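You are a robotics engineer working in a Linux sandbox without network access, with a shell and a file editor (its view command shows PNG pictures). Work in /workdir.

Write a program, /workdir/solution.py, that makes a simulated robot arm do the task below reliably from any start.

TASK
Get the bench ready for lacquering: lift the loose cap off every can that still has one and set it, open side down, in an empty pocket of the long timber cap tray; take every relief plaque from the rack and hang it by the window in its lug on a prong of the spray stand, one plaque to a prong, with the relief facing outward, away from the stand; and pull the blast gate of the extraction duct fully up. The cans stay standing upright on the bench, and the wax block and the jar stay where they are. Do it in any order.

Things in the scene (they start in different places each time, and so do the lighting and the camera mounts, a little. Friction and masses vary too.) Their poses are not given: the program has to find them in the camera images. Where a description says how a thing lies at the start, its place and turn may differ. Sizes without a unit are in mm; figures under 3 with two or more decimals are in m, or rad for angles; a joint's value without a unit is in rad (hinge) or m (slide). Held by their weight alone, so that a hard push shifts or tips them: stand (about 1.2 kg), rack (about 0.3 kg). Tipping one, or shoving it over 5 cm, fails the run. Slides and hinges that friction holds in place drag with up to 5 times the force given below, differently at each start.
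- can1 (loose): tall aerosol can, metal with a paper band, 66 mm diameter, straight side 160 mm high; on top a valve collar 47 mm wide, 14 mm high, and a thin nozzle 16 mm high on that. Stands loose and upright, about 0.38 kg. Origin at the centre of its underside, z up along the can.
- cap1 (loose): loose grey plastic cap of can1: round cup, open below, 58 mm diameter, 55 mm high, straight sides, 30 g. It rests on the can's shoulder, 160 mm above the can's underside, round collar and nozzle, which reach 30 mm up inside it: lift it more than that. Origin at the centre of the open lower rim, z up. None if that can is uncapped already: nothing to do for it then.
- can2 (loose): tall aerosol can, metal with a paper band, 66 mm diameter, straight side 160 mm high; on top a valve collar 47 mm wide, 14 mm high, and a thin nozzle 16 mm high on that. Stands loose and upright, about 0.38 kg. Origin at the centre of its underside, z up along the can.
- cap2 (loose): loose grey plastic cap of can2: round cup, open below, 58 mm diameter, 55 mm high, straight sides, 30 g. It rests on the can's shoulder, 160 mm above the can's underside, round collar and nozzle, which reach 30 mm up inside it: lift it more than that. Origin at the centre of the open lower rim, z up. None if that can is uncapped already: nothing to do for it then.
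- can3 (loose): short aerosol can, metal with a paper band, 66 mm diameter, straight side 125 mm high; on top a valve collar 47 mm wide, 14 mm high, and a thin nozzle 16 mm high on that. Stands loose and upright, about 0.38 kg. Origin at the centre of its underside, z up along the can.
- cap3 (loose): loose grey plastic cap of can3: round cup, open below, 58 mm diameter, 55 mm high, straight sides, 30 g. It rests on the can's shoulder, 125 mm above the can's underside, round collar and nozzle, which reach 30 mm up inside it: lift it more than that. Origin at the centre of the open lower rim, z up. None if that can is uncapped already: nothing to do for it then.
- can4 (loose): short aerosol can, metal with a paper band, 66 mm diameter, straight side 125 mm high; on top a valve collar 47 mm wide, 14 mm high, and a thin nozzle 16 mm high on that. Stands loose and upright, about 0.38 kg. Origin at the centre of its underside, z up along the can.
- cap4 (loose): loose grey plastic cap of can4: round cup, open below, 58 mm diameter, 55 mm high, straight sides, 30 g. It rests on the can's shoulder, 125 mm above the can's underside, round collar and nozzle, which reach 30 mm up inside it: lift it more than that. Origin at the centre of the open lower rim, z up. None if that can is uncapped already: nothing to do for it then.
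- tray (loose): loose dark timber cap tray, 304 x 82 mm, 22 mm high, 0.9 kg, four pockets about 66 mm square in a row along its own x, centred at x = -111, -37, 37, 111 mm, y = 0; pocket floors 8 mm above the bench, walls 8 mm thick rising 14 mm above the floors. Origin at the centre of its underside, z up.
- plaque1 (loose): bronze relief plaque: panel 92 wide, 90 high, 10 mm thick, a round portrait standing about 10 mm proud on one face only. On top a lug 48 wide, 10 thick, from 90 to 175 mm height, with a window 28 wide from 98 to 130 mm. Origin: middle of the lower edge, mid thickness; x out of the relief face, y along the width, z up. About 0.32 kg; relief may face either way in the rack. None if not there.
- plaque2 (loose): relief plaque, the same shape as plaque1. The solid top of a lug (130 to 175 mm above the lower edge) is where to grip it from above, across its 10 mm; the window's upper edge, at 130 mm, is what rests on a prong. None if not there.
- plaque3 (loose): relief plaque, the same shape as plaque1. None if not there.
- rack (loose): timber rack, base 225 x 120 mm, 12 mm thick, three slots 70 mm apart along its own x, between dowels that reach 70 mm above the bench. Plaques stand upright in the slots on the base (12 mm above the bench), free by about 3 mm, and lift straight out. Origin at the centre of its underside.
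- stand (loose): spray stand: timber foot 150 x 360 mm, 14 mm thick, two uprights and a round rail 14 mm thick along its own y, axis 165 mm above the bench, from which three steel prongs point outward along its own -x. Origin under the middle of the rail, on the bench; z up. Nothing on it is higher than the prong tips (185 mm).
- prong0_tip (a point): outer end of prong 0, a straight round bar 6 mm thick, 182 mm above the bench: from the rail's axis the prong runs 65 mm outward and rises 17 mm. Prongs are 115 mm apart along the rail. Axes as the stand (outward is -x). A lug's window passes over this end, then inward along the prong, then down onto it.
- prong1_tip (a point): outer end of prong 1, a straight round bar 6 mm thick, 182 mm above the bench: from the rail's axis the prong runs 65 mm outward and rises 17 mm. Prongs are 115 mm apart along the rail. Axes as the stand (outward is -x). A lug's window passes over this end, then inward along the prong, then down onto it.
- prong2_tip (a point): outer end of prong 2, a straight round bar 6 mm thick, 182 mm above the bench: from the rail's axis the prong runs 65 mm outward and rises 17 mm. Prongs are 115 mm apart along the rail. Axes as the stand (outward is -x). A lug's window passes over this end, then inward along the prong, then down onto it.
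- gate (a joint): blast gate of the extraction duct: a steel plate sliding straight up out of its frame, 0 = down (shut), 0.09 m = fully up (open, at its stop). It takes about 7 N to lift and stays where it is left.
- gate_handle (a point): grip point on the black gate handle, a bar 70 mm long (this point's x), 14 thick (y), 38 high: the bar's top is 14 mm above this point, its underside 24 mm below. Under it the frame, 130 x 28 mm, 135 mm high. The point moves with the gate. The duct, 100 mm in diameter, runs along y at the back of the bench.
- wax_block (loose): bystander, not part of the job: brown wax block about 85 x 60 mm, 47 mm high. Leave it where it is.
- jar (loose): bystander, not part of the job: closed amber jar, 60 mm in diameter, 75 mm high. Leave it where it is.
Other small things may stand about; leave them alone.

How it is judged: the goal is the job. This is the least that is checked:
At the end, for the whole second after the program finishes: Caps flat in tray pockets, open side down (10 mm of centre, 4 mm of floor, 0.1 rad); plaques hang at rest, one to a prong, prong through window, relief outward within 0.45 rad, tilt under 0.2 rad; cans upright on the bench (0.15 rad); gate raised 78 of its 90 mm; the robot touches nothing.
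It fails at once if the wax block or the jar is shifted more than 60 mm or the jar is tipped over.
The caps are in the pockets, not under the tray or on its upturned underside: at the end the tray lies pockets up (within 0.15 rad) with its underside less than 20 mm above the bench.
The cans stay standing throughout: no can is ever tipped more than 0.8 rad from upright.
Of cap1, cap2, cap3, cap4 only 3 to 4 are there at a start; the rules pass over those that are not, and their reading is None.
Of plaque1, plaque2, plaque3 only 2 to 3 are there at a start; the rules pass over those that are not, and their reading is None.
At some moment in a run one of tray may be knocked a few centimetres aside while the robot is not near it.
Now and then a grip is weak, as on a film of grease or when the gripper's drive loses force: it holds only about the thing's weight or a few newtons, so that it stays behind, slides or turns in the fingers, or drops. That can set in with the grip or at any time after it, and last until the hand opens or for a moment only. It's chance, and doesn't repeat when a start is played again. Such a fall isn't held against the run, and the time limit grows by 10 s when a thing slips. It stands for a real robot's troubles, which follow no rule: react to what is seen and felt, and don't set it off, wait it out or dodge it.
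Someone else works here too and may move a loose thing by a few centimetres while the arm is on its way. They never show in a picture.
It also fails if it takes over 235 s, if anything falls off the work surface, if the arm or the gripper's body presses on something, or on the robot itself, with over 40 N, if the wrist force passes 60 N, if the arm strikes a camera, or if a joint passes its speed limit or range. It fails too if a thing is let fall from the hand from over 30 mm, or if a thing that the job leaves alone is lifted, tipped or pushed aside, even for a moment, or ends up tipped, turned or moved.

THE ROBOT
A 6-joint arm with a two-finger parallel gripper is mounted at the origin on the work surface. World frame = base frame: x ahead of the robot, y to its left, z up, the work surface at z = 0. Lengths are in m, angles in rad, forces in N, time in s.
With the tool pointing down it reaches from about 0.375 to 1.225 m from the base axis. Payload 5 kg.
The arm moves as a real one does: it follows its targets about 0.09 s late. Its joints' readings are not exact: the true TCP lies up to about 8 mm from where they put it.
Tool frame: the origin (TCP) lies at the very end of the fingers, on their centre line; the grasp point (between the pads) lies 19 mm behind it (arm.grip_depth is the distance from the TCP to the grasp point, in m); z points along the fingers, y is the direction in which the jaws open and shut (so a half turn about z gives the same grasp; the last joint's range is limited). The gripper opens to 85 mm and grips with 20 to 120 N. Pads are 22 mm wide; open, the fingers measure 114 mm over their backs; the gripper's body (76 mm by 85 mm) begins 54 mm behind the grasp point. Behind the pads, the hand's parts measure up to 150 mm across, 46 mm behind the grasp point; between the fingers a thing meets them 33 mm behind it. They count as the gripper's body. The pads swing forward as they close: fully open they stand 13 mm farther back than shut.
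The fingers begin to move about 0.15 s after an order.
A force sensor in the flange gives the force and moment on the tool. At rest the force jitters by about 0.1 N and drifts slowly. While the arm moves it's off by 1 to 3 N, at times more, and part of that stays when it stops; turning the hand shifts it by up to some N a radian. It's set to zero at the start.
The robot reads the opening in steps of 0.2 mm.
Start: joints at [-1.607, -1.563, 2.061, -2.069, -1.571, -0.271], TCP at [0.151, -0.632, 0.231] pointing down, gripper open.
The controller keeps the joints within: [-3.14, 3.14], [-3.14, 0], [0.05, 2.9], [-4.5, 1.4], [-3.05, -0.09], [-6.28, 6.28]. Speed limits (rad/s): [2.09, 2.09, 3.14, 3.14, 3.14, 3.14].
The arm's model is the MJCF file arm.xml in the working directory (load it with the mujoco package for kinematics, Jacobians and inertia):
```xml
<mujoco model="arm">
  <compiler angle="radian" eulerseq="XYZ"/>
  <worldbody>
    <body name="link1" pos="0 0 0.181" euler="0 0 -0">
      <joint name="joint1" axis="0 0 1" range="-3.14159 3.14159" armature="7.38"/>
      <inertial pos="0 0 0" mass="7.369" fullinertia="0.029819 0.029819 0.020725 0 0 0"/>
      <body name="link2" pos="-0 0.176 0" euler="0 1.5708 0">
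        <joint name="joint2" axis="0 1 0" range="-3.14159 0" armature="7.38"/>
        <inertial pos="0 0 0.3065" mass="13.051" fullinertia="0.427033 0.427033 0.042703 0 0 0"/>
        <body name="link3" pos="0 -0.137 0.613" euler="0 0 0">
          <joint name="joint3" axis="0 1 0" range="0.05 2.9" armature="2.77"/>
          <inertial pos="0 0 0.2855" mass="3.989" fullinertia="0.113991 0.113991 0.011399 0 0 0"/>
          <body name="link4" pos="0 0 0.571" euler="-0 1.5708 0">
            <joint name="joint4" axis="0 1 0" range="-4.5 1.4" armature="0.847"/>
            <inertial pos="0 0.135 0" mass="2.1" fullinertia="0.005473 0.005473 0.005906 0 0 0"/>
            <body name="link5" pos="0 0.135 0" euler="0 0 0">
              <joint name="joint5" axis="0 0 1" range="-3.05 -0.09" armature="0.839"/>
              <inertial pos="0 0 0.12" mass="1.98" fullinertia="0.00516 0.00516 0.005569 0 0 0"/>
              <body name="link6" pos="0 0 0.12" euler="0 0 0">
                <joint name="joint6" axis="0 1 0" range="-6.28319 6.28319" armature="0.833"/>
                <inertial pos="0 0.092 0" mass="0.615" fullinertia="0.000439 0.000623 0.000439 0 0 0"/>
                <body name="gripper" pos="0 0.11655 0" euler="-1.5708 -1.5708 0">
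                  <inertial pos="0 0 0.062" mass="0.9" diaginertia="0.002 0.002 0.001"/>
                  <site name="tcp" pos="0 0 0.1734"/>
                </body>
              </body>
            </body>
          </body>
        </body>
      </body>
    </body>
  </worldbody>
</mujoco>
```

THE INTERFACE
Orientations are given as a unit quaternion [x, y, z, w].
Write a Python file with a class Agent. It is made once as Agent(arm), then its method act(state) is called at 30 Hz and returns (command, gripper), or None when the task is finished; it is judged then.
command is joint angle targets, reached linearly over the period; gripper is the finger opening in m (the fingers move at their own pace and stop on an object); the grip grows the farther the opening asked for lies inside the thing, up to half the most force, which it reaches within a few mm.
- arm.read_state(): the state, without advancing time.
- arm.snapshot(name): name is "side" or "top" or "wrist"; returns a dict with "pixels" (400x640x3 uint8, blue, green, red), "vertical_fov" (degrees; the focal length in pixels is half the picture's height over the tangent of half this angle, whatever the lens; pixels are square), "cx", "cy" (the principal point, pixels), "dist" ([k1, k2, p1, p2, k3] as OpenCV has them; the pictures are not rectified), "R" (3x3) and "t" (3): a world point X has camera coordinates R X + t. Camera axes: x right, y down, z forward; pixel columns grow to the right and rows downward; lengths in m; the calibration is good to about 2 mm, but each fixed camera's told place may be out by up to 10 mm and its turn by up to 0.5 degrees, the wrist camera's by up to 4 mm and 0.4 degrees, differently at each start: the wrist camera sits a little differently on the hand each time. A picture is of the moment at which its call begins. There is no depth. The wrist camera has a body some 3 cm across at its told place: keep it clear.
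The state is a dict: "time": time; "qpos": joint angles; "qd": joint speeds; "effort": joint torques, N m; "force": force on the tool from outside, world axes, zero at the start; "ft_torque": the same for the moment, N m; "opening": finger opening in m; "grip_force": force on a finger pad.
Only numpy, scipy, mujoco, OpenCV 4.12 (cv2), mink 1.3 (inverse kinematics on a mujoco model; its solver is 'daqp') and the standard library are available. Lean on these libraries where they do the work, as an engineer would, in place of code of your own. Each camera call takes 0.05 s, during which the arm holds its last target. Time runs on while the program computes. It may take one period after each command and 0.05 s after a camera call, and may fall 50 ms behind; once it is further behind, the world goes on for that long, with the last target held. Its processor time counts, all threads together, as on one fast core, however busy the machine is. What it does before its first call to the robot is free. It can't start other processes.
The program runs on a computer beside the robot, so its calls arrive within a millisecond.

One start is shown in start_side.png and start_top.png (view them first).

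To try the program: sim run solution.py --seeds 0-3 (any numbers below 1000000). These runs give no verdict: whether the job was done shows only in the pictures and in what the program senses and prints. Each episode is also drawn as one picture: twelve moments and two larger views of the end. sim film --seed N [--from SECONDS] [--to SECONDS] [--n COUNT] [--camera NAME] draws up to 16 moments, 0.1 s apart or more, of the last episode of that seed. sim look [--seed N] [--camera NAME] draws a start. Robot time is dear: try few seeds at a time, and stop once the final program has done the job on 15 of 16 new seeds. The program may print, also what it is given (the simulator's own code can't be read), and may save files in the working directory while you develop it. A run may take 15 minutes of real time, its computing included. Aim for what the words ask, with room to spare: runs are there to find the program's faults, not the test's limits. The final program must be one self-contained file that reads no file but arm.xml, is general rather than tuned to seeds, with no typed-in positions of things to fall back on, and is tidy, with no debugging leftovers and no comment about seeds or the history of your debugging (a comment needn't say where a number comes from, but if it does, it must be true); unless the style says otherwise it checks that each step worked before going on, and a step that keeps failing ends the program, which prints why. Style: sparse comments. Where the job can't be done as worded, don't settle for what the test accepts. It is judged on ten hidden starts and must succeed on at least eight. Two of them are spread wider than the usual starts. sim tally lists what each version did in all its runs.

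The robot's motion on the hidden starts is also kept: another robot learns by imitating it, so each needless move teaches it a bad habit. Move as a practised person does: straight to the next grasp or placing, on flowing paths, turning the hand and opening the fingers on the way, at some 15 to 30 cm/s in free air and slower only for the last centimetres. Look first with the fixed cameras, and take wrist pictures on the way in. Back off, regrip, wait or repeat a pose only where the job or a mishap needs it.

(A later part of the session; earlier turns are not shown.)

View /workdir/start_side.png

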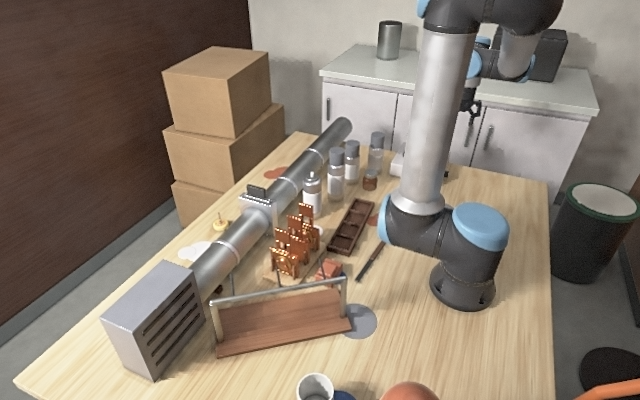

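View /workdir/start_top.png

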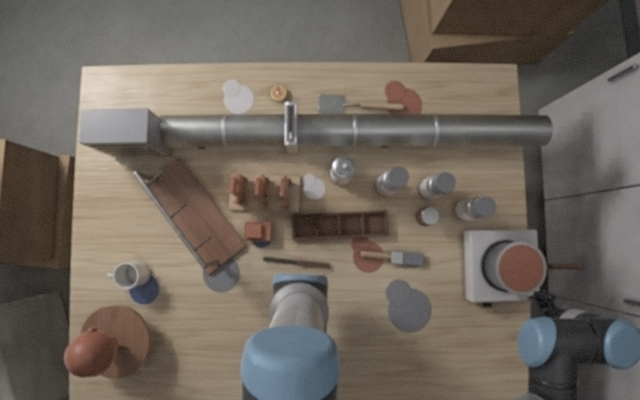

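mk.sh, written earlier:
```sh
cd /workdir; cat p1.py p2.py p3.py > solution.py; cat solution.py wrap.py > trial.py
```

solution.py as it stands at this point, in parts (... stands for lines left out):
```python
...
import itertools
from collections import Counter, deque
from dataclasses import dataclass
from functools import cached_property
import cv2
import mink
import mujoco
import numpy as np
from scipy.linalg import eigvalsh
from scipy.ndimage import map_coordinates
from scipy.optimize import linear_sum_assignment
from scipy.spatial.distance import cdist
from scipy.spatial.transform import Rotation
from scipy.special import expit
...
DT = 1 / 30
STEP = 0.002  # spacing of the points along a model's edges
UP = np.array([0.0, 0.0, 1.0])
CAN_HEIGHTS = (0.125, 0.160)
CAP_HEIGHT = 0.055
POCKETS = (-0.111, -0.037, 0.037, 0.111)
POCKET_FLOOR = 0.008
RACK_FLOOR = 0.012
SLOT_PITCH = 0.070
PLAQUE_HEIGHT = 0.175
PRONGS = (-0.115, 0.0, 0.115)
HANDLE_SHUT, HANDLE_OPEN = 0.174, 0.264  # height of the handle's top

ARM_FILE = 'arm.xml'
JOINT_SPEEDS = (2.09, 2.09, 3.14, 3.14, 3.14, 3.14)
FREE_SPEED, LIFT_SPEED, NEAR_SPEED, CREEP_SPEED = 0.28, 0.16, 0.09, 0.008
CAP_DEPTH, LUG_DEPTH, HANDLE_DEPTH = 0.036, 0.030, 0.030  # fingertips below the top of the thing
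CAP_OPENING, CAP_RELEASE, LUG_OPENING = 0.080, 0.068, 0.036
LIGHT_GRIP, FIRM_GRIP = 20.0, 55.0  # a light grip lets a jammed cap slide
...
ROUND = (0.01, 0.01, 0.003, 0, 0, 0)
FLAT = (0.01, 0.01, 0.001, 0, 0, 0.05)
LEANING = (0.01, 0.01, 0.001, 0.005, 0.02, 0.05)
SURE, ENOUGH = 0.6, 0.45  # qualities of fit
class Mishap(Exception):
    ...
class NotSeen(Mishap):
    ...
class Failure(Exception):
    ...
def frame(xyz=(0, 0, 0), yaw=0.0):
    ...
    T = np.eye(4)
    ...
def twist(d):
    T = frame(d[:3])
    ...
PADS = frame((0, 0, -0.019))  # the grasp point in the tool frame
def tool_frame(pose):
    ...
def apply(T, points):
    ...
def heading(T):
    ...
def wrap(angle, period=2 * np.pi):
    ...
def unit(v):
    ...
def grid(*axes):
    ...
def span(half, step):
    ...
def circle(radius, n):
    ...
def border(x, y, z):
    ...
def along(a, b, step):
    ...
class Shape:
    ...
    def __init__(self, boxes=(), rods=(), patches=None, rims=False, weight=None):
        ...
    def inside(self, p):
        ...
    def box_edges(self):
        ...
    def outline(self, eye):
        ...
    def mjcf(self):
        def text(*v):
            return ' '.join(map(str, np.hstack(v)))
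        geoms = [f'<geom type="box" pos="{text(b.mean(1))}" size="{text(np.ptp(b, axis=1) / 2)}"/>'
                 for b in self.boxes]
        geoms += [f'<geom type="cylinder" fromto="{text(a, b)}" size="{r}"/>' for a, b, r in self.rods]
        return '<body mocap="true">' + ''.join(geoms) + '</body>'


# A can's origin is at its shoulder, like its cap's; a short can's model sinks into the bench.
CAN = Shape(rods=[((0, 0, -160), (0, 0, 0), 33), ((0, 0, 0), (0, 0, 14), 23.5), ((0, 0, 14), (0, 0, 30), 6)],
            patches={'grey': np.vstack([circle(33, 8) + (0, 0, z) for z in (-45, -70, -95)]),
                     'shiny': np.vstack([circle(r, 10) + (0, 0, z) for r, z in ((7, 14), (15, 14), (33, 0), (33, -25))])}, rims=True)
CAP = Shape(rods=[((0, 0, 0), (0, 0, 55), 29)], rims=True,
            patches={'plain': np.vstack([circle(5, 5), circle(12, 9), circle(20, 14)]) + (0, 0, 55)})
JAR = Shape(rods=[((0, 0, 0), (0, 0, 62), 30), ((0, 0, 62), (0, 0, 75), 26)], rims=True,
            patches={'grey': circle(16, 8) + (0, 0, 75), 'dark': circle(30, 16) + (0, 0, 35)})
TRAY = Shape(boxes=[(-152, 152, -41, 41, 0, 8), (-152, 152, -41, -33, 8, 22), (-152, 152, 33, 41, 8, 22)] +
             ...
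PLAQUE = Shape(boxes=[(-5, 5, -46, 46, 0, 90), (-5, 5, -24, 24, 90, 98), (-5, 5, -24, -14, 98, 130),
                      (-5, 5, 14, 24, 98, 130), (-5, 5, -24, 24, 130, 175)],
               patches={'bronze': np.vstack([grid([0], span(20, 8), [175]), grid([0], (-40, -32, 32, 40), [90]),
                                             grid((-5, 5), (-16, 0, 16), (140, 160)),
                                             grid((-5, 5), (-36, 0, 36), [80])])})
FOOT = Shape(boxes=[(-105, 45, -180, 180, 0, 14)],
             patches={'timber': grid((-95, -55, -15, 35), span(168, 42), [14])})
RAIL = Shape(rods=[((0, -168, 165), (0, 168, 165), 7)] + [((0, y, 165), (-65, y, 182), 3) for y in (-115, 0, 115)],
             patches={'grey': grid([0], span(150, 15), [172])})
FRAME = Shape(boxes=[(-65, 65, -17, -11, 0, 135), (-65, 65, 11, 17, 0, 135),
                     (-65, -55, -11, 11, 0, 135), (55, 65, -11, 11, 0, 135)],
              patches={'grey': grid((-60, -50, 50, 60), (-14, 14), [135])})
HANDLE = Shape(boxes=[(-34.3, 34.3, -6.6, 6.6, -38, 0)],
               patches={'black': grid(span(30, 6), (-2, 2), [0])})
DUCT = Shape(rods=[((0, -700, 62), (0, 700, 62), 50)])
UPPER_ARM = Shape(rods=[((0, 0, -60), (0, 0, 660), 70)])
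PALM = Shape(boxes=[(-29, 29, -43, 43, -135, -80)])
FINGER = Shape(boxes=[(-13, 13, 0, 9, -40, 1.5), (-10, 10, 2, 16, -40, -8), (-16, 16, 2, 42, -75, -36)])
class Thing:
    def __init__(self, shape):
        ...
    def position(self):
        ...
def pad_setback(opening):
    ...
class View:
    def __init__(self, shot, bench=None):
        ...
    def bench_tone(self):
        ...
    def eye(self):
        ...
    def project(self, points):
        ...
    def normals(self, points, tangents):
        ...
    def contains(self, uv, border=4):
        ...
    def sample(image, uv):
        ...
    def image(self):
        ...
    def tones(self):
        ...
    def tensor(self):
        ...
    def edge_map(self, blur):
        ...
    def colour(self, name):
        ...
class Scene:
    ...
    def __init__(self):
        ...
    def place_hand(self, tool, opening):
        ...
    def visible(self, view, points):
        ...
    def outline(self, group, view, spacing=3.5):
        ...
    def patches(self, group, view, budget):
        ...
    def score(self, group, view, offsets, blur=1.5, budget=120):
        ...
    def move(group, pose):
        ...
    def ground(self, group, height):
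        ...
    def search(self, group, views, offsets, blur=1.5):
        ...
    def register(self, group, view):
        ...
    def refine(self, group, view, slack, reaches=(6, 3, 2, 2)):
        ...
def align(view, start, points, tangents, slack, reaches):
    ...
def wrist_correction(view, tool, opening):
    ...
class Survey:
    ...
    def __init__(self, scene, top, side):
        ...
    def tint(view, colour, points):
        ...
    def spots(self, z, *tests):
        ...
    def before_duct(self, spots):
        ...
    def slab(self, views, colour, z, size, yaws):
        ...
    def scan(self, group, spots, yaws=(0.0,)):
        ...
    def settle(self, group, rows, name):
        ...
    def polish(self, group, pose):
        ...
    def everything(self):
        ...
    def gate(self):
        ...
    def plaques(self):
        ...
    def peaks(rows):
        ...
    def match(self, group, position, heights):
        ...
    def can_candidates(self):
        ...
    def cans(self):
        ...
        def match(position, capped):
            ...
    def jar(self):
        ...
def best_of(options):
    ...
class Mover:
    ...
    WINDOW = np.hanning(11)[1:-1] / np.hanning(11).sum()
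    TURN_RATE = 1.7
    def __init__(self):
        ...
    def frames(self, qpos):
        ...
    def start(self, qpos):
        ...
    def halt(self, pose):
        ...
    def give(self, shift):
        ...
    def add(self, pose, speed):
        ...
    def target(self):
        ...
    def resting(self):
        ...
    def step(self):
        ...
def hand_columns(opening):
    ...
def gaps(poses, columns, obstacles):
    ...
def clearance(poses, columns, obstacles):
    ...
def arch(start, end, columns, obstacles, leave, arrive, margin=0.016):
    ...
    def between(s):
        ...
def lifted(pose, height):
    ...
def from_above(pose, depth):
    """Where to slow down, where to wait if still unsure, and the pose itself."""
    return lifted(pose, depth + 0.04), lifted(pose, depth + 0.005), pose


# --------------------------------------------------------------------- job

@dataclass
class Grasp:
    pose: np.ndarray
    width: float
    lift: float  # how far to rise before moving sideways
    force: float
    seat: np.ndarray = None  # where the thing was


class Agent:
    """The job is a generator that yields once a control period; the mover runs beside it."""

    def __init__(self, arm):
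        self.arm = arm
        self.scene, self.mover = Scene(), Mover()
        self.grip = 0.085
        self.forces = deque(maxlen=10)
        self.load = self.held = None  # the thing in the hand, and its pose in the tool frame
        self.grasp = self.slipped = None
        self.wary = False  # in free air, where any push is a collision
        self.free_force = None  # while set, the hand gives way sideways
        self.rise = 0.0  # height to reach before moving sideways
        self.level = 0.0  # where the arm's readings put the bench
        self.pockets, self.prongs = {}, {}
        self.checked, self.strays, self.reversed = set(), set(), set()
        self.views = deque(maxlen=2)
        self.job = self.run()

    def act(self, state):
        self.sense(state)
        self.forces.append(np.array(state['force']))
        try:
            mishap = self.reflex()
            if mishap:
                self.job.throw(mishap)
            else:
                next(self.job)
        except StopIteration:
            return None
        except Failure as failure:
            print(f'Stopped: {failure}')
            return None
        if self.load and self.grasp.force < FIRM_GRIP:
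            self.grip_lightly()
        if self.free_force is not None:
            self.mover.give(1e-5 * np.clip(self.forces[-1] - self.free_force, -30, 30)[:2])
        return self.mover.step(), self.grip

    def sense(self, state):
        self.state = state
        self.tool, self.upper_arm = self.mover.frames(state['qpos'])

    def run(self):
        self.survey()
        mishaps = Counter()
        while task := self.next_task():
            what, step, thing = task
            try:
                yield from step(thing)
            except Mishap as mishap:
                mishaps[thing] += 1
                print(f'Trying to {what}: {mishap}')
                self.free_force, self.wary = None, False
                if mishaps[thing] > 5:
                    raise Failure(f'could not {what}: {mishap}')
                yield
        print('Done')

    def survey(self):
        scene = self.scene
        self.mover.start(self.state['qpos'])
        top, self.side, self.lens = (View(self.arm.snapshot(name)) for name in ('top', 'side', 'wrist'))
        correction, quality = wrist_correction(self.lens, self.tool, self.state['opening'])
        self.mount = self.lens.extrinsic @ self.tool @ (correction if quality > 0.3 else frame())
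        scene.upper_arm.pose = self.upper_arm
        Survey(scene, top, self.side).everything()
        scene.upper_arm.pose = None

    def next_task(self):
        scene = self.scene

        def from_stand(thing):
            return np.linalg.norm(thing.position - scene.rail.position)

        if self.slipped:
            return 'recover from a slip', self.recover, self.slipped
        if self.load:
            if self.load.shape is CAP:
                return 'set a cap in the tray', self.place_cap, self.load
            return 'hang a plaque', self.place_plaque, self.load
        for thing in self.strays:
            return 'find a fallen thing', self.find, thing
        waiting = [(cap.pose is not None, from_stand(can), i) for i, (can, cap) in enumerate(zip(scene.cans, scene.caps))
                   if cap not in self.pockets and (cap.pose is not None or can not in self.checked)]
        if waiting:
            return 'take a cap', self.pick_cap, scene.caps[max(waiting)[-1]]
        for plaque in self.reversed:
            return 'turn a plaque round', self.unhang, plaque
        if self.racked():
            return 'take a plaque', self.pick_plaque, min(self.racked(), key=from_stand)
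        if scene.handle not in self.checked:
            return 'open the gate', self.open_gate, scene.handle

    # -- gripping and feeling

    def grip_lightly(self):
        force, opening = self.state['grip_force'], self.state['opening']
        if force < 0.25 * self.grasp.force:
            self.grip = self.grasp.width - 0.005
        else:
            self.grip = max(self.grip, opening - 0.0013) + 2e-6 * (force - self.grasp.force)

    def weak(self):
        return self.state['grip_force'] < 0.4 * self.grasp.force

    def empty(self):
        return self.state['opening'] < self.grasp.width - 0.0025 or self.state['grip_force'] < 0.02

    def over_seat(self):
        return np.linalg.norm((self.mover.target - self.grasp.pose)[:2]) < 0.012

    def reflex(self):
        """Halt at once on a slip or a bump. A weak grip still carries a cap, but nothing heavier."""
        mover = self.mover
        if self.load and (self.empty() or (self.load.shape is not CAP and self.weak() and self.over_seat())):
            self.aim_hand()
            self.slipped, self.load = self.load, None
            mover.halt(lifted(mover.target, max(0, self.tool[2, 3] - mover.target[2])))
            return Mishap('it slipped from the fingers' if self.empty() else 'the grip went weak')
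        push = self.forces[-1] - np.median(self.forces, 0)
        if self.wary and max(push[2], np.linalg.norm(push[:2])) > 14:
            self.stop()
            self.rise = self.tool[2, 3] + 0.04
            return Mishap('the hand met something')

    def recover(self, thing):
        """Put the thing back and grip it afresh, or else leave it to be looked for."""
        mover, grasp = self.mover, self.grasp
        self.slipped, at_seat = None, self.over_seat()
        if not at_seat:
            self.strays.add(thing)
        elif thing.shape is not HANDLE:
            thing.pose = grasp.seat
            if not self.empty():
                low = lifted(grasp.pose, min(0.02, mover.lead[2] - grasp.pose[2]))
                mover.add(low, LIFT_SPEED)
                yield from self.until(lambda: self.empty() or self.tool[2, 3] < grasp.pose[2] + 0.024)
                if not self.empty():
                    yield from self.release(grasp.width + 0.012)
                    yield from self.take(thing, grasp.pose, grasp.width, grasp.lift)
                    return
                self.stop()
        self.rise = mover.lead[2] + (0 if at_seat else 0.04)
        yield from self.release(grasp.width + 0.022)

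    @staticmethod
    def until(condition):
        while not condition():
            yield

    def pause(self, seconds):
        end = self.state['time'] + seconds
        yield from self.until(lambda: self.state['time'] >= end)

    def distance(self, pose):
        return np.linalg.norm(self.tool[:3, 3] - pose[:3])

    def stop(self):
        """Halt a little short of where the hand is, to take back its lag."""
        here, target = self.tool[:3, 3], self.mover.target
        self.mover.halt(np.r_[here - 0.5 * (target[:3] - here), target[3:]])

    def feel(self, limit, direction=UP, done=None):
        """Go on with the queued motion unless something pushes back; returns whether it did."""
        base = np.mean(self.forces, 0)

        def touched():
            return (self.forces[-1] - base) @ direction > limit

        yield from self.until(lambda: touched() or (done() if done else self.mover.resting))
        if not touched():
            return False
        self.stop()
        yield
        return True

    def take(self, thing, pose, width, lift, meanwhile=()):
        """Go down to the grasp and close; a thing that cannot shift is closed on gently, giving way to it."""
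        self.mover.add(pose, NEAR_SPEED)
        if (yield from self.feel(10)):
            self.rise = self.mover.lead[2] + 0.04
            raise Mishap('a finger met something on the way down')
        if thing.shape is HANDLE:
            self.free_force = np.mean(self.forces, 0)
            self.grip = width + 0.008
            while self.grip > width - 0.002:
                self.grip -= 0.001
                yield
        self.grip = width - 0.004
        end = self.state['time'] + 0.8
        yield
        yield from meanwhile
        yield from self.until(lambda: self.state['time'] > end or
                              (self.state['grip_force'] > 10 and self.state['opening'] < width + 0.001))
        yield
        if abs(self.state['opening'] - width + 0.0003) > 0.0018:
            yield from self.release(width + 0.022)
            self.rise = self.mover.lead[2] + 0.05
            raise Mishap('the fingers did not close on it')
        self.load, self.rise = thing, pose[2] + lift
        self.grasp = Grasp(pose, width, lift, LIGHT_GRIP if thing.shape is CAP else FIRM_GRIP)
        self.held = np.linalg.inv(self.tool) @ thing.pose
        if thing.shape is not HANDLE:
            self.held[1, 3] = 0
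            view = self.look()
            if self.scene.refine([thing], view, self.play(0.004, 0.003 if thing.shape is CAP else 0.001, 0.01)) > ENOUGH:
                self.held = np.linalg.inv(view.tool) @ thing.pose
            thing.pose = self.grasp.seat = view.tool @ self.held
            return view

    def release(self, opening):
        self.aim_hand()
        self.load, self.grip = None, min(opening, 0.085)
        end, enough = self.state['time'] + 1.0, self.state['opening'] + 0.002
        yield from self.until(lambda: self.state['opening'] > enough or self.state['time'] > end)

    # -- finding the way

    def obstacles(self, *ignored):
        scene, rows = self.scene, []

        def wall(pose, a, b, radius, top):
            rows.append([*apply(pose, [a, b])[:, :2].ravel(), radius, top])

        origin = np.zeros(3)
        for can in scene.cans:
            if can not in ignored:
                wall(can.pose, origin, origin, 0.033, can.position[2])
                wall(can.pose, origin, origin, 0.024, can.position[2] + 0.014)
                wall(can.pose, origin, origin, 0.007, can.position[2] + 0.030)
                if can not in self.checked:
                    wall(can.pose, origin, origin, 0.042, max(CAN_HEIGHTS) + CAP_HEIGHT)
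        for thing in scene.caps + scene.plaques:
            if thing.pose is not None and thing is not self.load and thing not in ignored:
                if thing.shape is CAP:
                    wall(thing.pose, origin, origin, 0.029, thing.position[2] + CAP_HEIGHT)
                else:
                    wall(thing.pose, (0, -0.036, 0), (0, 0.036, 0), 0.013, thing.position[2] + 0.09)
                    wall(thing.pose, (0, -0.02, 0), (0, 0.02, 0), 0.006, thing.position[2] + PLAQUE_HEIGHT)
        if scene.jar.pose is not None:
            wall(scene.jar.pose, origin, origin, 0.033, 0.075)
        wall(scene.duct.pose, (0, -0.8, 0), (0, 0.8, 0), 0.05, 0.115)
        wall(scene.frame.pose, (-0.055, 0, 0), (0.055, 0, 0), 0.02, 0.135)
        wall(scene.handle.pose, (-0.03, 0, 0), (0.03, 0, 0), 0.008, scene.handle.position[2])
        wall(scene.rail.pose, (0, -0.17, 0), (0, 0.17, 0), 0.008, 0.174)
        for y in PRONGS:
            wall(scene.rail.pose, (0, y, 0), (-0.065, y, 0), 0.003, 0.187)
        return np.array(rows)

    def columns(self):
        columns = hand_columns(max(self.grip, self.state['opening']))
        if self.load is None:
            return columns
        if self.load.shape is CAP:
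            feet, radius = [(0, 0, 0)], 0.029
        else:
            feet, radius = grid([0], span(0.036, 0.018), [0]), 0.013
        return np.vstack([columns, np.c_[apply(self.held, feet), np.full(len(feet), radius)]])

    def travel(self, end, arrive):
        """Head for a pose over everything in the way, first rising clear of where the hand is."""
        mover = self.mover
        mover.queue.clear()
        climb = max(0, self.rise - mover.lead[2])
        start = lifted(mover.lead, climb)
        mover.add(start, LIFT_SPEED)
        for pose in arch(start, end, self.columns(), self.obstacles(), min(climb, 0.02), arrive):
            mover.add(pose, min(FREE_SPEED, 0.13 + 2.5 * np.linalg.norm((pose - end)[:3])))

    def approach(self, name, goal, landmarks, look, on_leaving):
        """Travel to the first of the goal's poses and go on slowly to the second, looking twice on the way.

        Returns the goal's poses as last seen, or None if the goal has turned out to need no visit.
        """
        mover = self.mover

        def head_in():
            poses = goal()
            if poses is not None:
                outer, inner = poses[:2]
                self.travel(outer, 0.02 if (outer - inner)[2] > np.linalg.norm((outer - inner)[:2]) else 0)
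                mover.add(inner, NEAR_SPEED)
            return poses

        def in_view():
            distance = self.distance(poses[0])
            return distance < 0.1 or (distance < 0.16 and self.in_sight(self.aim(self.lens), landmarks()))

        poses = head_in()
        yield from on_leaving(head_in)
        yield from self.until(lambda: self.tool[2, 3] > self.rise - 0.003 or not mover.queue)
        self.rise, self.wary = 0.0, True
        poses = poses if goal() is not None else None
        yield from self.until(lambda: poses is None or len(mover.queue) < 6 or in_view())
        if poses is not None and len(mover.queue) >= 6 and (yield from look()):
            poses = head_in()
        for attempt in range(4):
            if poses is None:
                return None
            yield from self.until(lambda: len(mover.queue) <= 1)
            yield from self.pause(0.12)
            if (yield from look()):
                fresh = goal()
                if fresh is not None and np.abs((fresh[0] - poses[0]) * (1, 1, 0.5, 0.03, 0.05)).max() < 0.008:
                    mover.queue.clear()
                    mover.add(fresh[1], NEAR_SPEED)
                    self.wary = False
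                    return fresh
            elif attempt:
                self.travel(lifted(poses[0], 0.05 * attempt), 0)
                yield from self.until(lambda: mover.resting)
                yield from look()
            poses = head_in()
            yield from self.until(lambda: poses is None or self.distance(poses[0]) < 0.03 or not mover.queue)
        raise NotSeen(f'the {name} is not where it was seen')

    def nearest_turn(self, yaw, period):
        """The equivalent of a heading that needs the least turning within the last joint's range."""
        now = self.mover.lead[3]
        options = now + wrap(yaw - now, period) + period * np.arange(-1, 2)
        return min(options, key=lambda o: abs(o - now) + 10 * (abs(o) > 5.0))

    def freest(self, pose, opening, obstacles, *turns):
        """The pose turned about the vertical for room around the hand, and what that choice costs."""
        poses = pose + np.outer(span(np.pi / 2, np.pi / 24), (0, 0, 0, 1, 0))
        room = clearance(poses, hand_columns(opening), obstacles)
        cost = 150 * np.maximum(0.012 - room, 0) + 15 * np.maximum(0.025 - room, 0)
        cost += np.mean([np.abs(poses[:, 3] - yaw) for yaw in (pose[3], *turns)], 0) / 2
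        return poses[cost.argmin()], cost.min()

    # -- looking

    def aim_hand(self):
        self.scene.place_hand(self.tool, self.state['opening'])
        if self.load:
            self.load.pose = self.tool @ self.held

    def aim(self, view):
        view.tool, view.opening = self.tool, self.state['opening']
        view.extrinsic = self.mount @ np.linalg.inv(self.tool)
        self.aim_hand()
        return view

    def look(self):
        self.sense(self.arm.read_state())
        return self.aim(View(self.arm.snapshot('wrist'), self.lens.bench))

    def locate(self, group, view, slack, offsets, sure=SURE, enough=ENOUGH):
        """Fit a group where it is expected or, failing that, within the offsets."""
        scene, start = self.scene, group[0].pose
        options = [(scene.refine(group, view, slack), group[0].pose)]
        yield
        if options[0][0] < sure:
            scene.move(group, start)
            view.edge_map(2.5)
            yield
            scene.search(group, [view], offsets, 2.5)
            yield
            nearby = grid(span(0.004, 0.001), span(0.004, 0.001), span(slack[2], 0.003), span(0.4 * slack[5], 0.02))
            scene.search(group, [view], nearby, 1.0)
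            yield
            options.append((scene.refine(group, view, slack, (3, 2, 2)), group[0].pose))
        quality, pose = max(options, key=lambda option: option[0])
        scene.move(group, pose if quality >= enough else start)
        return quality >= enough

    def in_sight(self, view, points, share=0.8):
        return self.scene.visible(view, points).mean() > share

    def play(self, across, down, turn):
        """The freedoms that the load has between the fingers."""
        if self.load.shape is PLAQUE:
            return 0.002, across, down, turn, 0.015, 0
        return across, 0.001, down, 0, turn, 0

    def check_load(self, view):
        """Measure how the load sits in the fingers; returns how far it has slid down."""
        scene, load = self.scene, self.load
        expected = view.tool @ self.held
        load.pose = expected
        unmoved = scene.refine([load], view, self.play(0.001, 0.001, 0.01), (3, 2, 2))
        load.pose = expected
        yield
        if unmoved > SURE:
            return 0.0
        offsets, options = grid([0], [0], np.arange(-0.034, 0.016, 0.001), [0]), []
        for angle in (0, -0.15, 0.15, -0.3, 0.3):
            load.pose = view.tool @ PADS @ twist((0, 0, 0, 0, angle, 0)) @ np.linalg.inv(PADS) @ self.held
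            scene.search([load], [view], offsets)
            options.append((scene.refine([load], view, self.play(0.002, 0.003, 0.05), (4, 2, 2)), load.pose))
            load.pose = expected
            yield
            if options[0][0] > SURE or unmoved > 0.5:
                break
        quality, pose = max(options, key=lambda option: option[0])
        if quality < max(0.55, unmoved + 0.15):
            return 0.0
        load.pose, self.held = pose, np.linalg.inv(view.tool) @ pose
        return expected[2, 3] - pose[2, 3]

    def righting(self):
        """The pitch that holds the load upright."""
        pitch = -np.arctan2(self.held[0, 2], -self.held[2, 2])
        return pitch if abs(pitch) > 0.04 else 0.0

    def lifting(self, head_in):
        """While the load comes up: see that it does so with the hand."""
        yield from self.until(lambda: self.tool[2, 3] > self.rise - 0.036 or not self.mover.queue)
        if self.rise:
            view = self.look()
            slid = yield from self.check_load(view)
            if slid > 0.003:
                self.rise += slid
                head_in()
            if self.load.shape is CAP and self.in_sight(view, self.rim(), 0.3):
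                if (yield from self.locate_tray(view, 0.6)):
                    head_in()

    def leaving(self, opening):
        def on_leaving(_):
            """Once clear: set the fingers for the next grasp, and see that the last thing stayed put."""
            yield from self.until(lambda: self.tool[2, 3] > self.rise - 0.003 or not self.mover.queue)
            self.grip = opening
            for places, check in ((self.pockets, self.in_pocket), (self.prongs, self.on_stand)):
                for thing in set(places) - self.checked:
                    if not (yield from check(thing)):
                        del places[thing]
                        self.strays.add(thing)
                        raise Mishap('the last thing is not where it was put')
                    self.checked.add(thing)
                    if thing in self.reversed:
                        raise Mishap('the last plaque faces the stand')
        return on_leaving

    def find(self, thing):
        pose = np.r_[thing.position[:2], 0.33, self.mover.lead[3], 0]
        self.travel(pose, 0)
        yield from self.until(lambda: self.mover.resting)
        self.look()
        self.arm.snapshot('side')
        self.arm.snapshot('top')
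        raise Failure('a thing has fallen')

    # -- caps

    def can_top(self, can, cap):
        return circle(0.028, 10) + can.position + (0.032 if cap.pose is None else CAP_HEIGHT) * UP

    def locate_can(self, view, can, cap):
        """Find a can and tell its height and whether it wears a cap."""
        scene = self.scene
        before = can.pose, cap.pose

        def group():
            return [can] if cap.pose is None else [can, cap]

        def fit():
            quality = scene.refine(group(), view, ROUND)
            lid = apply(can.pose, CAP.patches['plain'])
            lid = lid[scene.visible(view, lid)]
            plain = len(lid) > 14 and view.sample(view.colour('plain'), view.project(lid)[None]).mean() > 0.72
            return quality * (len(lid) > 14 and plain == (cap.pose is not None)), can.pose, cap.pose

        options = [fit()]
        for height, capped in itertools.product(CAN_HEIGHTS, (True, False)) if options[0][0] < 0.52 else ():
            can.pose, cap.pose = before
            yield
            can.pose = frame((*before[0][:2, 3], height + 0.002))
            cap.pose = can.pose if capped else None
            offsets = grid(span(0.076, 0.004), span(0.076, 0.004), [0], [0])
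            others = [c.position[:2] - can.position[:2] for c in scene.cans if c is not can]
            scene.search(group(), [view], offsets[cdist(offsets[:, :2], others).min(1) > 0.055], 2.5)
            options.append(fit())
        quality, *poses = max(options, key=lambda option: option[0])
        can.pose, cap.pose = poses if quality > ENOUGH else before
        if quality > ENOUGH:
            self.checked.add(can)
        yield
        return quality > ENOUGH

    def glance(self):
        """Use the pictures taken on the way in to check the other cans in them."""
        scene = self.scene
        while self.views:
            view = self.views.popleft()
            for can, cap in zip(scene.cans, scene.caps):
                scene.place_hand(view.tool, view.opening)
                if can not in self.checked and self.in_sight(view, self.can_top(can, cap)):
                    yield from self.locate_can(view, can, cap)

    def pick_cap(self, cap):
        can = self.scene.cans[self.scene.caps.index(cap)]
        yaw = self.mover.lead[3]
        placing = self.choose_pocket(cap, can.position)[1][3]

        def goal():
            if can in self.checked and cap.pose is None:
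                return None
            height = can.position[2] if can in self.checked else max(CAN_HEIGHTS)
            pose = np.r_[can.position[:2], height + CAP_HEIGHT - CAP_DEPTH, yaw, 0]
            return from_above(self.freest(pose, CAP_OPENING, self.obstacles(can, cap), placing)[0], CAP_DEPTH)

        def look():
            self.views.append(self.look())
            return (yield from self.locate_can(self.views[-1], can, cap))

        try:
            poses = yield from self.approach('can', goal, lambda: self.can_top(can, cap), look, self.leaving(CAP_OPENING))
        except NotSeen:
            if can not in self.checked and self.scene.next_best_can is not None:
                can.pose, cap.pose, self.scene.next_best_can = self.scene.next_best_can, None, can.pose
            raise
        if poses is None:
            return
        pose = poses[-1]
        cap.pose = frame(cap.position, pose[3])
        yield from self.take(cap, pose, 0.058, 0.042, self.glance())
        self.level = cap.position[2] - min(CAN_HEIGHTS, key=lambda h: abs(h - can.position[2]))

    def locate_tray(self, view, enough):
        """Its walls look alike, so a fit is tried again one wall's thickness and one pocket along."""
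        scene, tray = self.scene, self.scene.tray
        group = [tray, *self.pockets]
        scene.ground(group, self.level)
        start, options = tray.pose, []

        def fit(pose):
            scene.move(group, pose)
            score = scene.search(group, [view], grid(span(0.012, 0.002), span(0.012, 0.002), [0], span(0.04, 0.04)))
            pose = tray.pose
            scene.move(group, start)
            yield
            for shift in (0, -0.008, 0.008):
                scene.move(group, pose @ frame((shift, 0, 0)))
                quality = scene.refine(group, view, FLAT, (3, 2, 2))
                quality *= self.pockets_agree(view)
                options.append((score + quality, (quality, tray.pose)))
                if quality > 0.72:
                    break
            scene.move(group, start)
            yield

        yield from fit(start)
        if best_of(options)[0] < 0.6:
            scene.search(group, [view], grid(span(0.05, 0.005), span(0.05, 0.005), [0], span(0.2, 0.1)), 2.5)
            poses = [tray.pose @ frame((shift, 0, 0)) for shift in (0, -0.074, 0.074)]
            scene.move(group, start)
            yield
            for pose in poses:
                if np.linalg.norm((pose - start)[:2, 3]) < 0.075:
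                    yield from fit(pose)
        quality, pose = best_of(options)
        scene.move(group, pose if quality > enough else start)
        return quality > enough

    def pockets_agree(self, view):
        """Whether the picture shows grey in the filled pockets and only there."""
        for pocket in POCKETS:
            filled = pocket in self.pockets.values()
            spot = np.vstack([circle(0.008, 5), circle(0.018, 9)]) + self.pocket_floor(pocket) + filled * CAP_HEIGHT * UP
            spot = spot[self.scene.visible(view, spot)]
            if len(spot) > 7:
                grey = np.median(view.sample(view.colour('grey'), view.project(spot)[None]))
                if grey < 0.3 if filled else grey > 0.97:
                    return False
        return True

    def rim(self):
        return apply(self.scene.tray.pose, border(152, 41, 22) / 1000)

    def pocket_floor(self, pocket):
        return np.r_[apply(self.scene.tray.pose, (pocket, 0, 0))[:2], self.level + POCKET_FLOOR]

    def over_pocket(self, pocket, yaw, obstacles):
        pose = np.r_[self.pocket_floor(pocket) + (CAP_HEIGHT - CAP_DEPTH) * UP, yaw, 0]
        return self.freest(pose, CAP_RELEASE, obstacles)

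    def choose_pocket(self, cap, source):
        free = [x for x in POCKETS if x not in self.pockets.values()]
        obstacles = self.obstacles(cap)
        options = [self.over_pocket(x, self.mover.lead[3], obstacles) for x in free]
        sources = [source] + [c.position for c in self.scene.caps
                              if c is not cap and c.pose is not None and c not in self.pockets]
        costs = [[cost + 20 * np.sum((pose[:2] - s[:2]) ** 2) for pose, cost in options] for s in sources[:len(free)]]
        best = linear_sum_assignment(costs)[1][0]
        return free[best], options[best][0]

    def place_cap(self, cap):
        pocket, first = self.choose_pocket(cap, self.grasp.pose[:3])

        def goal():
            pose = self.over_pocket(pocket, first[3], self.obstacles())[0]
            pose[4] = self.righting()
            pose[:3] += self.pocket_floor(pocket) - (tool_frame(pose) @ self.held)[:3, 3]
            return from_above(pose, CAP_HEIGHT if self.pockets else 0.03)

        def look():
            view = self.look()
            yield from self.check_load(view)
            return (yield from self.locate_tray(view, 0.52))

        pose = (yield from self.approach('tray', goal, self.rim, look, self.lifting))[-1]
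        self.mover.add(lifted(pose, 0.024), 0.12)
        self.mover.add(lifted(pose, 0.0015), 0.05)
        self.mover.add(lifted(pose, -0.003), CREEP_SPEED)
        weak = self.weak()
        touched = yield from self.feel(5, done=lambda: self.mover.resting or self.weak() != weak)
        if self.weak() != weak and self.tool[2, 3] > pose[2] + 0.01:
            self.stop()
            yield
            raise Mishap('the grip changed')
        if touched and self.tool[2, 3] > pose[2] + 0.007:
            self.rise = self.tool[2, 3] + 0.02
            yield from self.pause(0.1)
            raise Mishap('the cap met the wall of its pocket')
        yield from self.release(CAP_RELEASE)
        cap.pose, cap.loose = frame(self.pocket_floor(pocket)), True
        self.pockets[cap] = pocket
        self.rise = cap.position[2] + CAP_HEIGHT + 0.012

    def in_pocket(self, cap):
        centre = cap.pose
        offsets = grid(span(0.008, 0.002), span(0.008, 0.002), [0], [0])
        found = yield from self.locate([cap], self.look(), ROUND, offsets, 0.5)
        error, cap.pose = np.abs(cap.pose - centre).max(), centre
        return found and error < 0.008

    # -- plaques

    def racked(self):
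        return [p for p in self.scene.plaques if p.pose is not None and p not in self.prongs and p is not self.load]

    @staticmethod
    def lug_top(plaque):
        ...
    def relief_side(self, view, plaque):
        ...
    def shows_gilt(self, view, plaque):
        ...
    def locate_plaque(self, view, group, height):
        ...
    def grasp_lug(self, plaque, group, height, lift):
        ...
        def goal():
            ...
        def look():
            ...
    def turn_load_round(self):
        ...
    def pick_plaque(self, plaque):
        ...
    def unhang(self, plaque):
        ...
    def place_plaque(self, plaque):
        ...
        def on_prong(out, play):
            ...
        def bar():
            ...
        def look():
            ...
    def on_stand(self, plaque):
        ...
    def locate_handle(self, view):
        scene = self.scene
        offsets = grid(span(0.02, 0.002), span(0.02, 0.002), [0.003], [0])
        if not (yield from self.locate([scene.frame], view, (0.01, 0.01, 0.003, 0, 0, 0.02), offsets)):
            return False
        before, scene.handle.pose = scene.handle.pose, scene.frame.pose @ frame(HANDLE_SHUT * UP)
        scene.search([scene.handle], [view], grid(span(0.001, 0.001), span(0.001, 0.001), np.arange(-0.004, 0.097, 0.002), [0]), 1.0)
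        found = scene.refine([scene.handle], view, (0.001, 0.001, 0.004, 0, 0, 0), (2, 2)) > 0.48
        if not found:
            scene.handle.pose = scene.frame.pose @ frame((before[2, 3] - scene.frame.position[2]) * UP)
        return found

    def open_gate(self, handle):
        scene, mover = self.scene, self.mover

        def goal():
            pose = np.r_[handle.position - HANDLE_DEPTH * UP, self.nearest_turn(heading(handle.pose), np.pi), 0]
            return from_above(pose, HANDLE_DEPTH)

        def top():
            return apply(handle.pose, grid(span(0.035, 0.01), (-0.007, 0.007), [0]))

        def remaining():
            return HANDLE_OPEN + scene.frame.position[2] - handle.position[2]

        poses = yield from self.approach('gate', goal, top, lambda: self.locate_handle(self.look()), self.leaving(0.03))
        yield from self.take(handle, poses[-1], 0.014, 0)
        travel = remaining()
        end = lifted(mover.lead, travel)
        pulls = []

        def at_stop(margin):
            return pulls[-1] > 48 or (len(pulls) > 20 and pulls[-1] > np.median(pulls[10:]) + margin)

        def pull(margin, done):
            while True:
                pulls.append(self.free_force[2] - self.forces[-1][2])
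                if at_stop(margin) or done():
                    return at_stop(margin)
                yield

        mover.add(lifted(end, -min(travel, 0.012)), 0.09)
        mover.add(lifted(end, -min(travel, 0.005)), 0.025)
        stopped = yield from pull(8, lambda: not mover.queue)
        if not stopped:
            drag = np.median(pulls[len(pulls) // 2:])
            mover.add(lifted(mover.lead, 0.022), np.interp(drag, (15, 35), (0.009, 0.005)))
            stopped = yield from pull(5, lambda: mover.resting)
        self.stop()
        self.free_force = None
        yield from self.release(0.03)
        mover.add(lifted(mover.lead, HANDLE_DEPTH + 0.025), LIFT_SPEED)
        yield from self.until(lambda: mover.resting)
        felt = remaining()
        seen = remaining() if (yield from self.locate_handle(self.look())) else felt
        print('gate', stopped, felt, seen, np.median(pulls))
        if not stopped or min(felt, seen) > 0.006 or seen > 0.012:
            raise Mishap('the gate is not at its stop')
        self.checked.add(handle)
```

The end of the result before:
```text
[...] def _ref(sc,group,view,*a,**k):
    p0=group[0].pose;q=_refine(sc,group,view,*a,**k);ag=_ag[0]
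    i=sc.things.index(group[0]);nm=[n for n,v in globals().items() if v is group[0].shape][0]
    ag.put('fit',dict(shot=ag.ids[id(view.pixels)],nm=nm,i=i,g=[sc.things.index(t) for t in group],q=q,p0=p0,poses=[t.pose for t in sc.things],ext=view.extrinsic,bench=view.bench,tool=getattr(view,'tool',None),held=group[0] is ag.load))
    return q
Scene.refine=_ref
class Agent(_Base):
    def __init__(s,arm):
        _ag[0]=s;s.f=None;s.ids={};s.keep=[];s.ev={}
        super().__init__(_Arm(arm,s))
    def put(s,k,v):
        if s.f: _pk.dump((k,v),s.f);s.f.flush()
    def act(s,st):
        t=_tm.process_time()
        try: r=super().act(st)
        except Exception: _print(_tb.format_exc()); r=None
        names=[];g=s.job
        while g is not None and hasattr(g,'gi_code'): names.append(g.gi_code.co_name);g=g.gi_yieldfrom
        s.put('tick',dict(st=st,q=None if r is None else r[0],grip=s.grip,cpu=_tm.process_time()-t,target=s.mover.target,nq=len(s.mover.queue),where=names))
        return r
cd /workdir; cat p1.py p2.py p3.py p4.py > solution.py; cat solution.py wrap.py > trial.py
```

```bash
cd /workdir && cat > /tmp/e.py <<'EOF'
def edit(fn):
    global s, name
    name=fn; s=open(fn).read()
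def save(): open(name,'w').write(s)
def rep(a,b):
    global s
    assert s.count(a)==1,(s.count(a),a); s=s.replace(a,b)
def cut(a,b,new):
    global s
    i=s.index(a); j=s.index(b,i); s=s[:i]+new+s[j:]
edit('p4.py')
rep("""                self.travel(outer, 0.02 if (outer - inner)[2] > np.linalg.norm((outer - inner)[:2]) else 0)
""","""                way, offset = (inner - outer)[:3], (mover.lead - outer)[:3]
                gone = np.clip(offset @ way / (way @ way), 0, 0.8)
                if np.linalg.norm(offset - gone * way) < 0.045:
                    self.travel(outer + gone * (inner - outer), 0)
                else:
                    self.travel(outer, 0.02 if -way[2] > np.linalg.norm(way[:2]) else 0)
""")
cut("    def find(self, thing):","    # -- caps",'''    def look_down(self, thing):
        """Take a picture from well above, with the thing's last known place in the middle of it."""
        pose = np.r_[0, 0, 0.33, self.mover.lead[3], 0]
        camera = tool_frame(pose) @ np.linalg.inv(self.mount)
        pose[:2] = (thing.position - camera[:3, 3] - camera[:3, 2] * (0.1 - camera[2, 3]) / camera[2, 2])[:2]
        self.travel(pose, 0)
        yield from self.until(lambda: self.mover.resting)
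        self.rise = 0.0
        return self.look()

''')
rep("""            return 'find a fallen thing', self.find, thing
""","""            return 'find a lost thing', self.find_cap if thing.shape is CAP else self.find_plaque, thing
""")
rep("""        if not at_seat:
            self.strays.add(thing)
        elif thing.shape is not HANDLE:
            thing.pose = grasp.seat
""","""        if thing.shape is not HANDLE and not at_seat:
            self.strays.add(thing)
        elif thing.shape is not HANDLE:
            thing.pose = grasp.seat
""")
rep("""                self.stop()
        self.rise = mover.lead[2] + (0 if at_seat else 0.04)
""","""                self.stop()
            if thing.shape is CAP:
                self.strays.add(thing)
        self.rise = mover.lead[2] + (0 if at_seat else 0.04)
""")
rep("""            lid = apply(can.pose, CAP.patches['plain'])
            lid = lid[scene.visible(view, lid)]
            plain = len(lid) > 14 and view.sample(view.colour('plain'), view.project(lid)[None]).mean() > 0.72
            return quality * (len(lid) > 14 and plain == (cap.pose is not None)), can.pose, cap.pose
""","""            return quality * (self.shows_lid(view, can.pose) == (cap.pose is not None)), can.pose, cap.pose
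""")
rep("""    def locate_can(self, view, can, cap):
""","""    def shows_lid(self, view, pose):
        \"\"\"Whether the plain top of a cap with this pose is there; None if that is hidden.\"\"\"
        lid = apply(pose, CAP.patches['plain'])
        lid = lid[self.scene.visible(view, lid)]
        return view.sample(view.colour('plain'), view.project(lid)[None]).mean() > 0.72 if len(lid) > 14 else None

    def locate_can(self, view, can, cap):
""")
rep("""        try:
            poses = yield from self.approach('can', goal, lambda: self.can_top(can, cap), look, self.leaving(CAP_OPENING))
""","""        try:
            poses = yield from self.approach('can', goal, lambda: self.can_top(can, cap), look,
                                             self.leaving(CAP_OPENING))
""")
rep("""    # -- plaques
""","""    def find_cap(self, cap):
        \"\"\"Leave a lost cap if it is in a pocket after all, and take it again if it stands anywhere else.\"\"\"
        scene, last = self.scene, cap.pose
        can = scene.cans[scene.caps.index(cap)]
        view = yield from self.look_down(cap)
        others = [t.position[:2] for t in scene.caps + scene.cans + [scene.jar]
                  if t is not cap and t is not can and t.pose is not None]
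        options = []
        for centre, reach in ((np.r_[last[:2, 3], self.level + POCKET_FLOOR], 0.15), (can.position, 0.01)):
            cap.pose = frame(centre)
            offsets = grid(span(reach, 0.005), span(reach, 0.005), [0], [0])
            scene.search([cap], [view], offsets[cdist(offsets[:, :2] + centre[:2], others).min(1) > 0.045], 2.5)
            quality = scene.refine([cap], view, TILTED)
            options.append((quality * bool(self.shows_lid(view, cap.pose)), cap.pose))
            yield
        quality, cap.pose = max(options, key=lambda option: option[0])
        if quality < ENOUGH:
            raise Failure('a cap has fallen and is not to be seen standing on its rim')
        for pocket in set(POCKETS) - set(self.pockets.values()):
            if np.linalg.norm(cap.position - self.pocket_floor(pocket)) < 0.007 and cap.pose[2, 2] > np.cos(0.07):
                self.pockets[cap] = pocket
                self.checked.add(cap)
                self.strays.remove(cap)
                return
        yaw = self.mover.lead[3]

        def lid():
            return apply(cap.pose, CAP.patches['plain'])

        def goal():
            pose = np.r_[apply(cap.pose, 0.7 * CAP_HEIGHT * UP)[:2], lid()[:, 2].mean() - CAP_DEPTH, yaw, 0]
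            return from_above(self.freest(pose, 0.085, self.obstacles(can, cap))[0], CAP_DEPTH)

        def look():
            return self.locate([cap], self.look(), TILTED, grid(span(0.02, 0.004), span(0.02, 0.004), [0], [0]))

        pose = (yield from self.approach('cap', goal, lid, look, self.leaving(0.085)))[-1]
        cap.pose = frame(pose[:3] - (CAP_HEIGHT - CAP_DEPTH) * UP, pose[3])
        yield from self.take(cap, pose, 0.058, 0.042)
        self.strays.remove(cap)

    # -- plaques
""")
rep("""    # -- gate
""","""    def find_plaque(self, plaque):
        \"\"\"A lost plaque may hang on the stand after all, or be back in its slot.\"\"\"
        scene = self.scene
        _, y, z = apply(np.linalg.inv(scene.rail.pose), plaque.position)
        prong = min(PRONGS, key=lambda prong: abs(prong - y))
        hung = np.linalg.norm((apply(scene.rail.pose, (-0.03, prong, 0)) - plaque.position)[:2]) < 0.045
        if not hung:
            plaque.pose = self.grasp.seat
        view = yield from self.look_down(plaque)
        if not (yield from self.locate_plaque(view, [plaque], self.level + (HUNG if hung else RACK_FLOOR))):
            raise Failure('a plaque has fallen and is neither on the stand nor in the rack')
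        self.strays.remove(plaque)
        if hung:
            self.prongs[plaque] = prong
            self.checked.add(plaque)

    # -- gate
""")
rep("_, y, z = apply(np.linalg.inv(scene.rail.pose), plaque.position)","y = apply(np.linalg.inv(scene.rail.pose), plaque.position)[1]")
rep("        print('gate', stopped, felt, seen, np.median(pulls))\n","")
rep("""        scene.search([scene.handle], [view], grid(span(0.001, 0.001), span(0.001, 0.001), np.arange(-0.004, 0.097, 0.002), [0]), 1.0)
""","""        heights = grid(span(0.001, 0.001), span(0.001, 0.001), np.arange(-0.004, 0.097, 0.002), [0])
        scene.search([scene.handle], [view], heights, 1.0)
""")
rep("""        waiting = [(cap.pose is not None, from_stand(can), i) for i, (can, cap) in enumerate(zip(scene.cans, scene.caps))
""","""        waiting = [(cap.pose is not None, from_stand(can), i)
                   for i, (can, cap) in enumerate(zip(scene.cans, scene.caps))
""")
rep("""            if self.scene.refine([thing], view, self.play(0.004, 0.003 if thing.shape is CAP else 0.001, 0.01)) > ENOUGH:
""","""            play = self.play(0.004, 0.003 if thing.shape is CAP else 0.001, 0.01)
            if self.scene.refine([thing], view, play) > ENOUGH:
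""")
rep("""            spot = np.vstack([circle(0.008, 5), circle(0.018, 9)]) + self.pocket_floor(pocket) + filled * CAP_HEIGHT * UP
""","""            centre = self.pocket_floor(pocket) + filled * CAP_HEIGHT * UP
            spot = centre + np.vstack([circle(0.008, 5), circle(0.018, 9)])
""")
save()
edit('p1.py')
rep("""FLAT = (""","""TILTED = (0.01, 0.01, 0.005, 0.1, 0.1, 0)
FLAT = (""")
rep("""PRONGS = (""","""HUNG = 0.042  # height of a hanging plaque's lower edge
PRONGS = (""")
rep("""                     'shiny': np.vstack([circle(r, 10) + (0, 0, z) for r, z in ((7, 14), (15, 14), (33, 0), (33, -25))])}, rims=True)
""","""                     'shiny': np.vstack([circle(r, 10) + (0, 0, z)
                                         for r, z in ((7, 14), (15, 14), (33, 0), (33, -25))])}, rims=True)
""")
save()
EOF
python /tmp/e.py && sh mk.sh && awk 'length>120{print FILENAME": "FNR}' p?.py; python -m pyflakes solution.py 2>&1 | head; cat drop2.py; sed -n 1,200p /tmp/e.py | head -9 > ed.py
python - <<'EOF'
import re
s=open('/workdir/solution.py').read()
for n in set(re.findall(r'\bdef (\w+)',s))|set(re.findall(r'\b([A-Z][A-Z_]{2,})\b',s)):
    if len(re.findall(r'\b'+n+r'\b',s))<2: print('once',n)
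EOF
```

```text
    def find(s,thing):
        pose=np.r_[thing.position[:2],0.33,s.mover.lead[3],0];s.grip=.085
        s.travel(pose,0)
        yield from s.until(lambda:s.mover.resting)
        yield from s.pause(.6)
        v=s.look();s.arm.snapshot('side')
        s.put('fallen',dict(shot=s.ids[id(v.pixels)],i=s.scene.things.index(thing),poses=[t.pose for t in s.scene.things],ext=v.extrinsic,bench=v.bench,level=s.level))
        s.strays.remove(thing);thing.pose=None
        if thing.shape is CAP: s.checked.add(s.scene.cans[s.scene.caps.index(thing)])
    def open_gate(s,h):
        s.checked.add(h);yield
once act
once ZYX
once BORDER_CONSTANT
once CC_STAT_AREA
once MORPH_OPEN
once INTER_LINEAR
```

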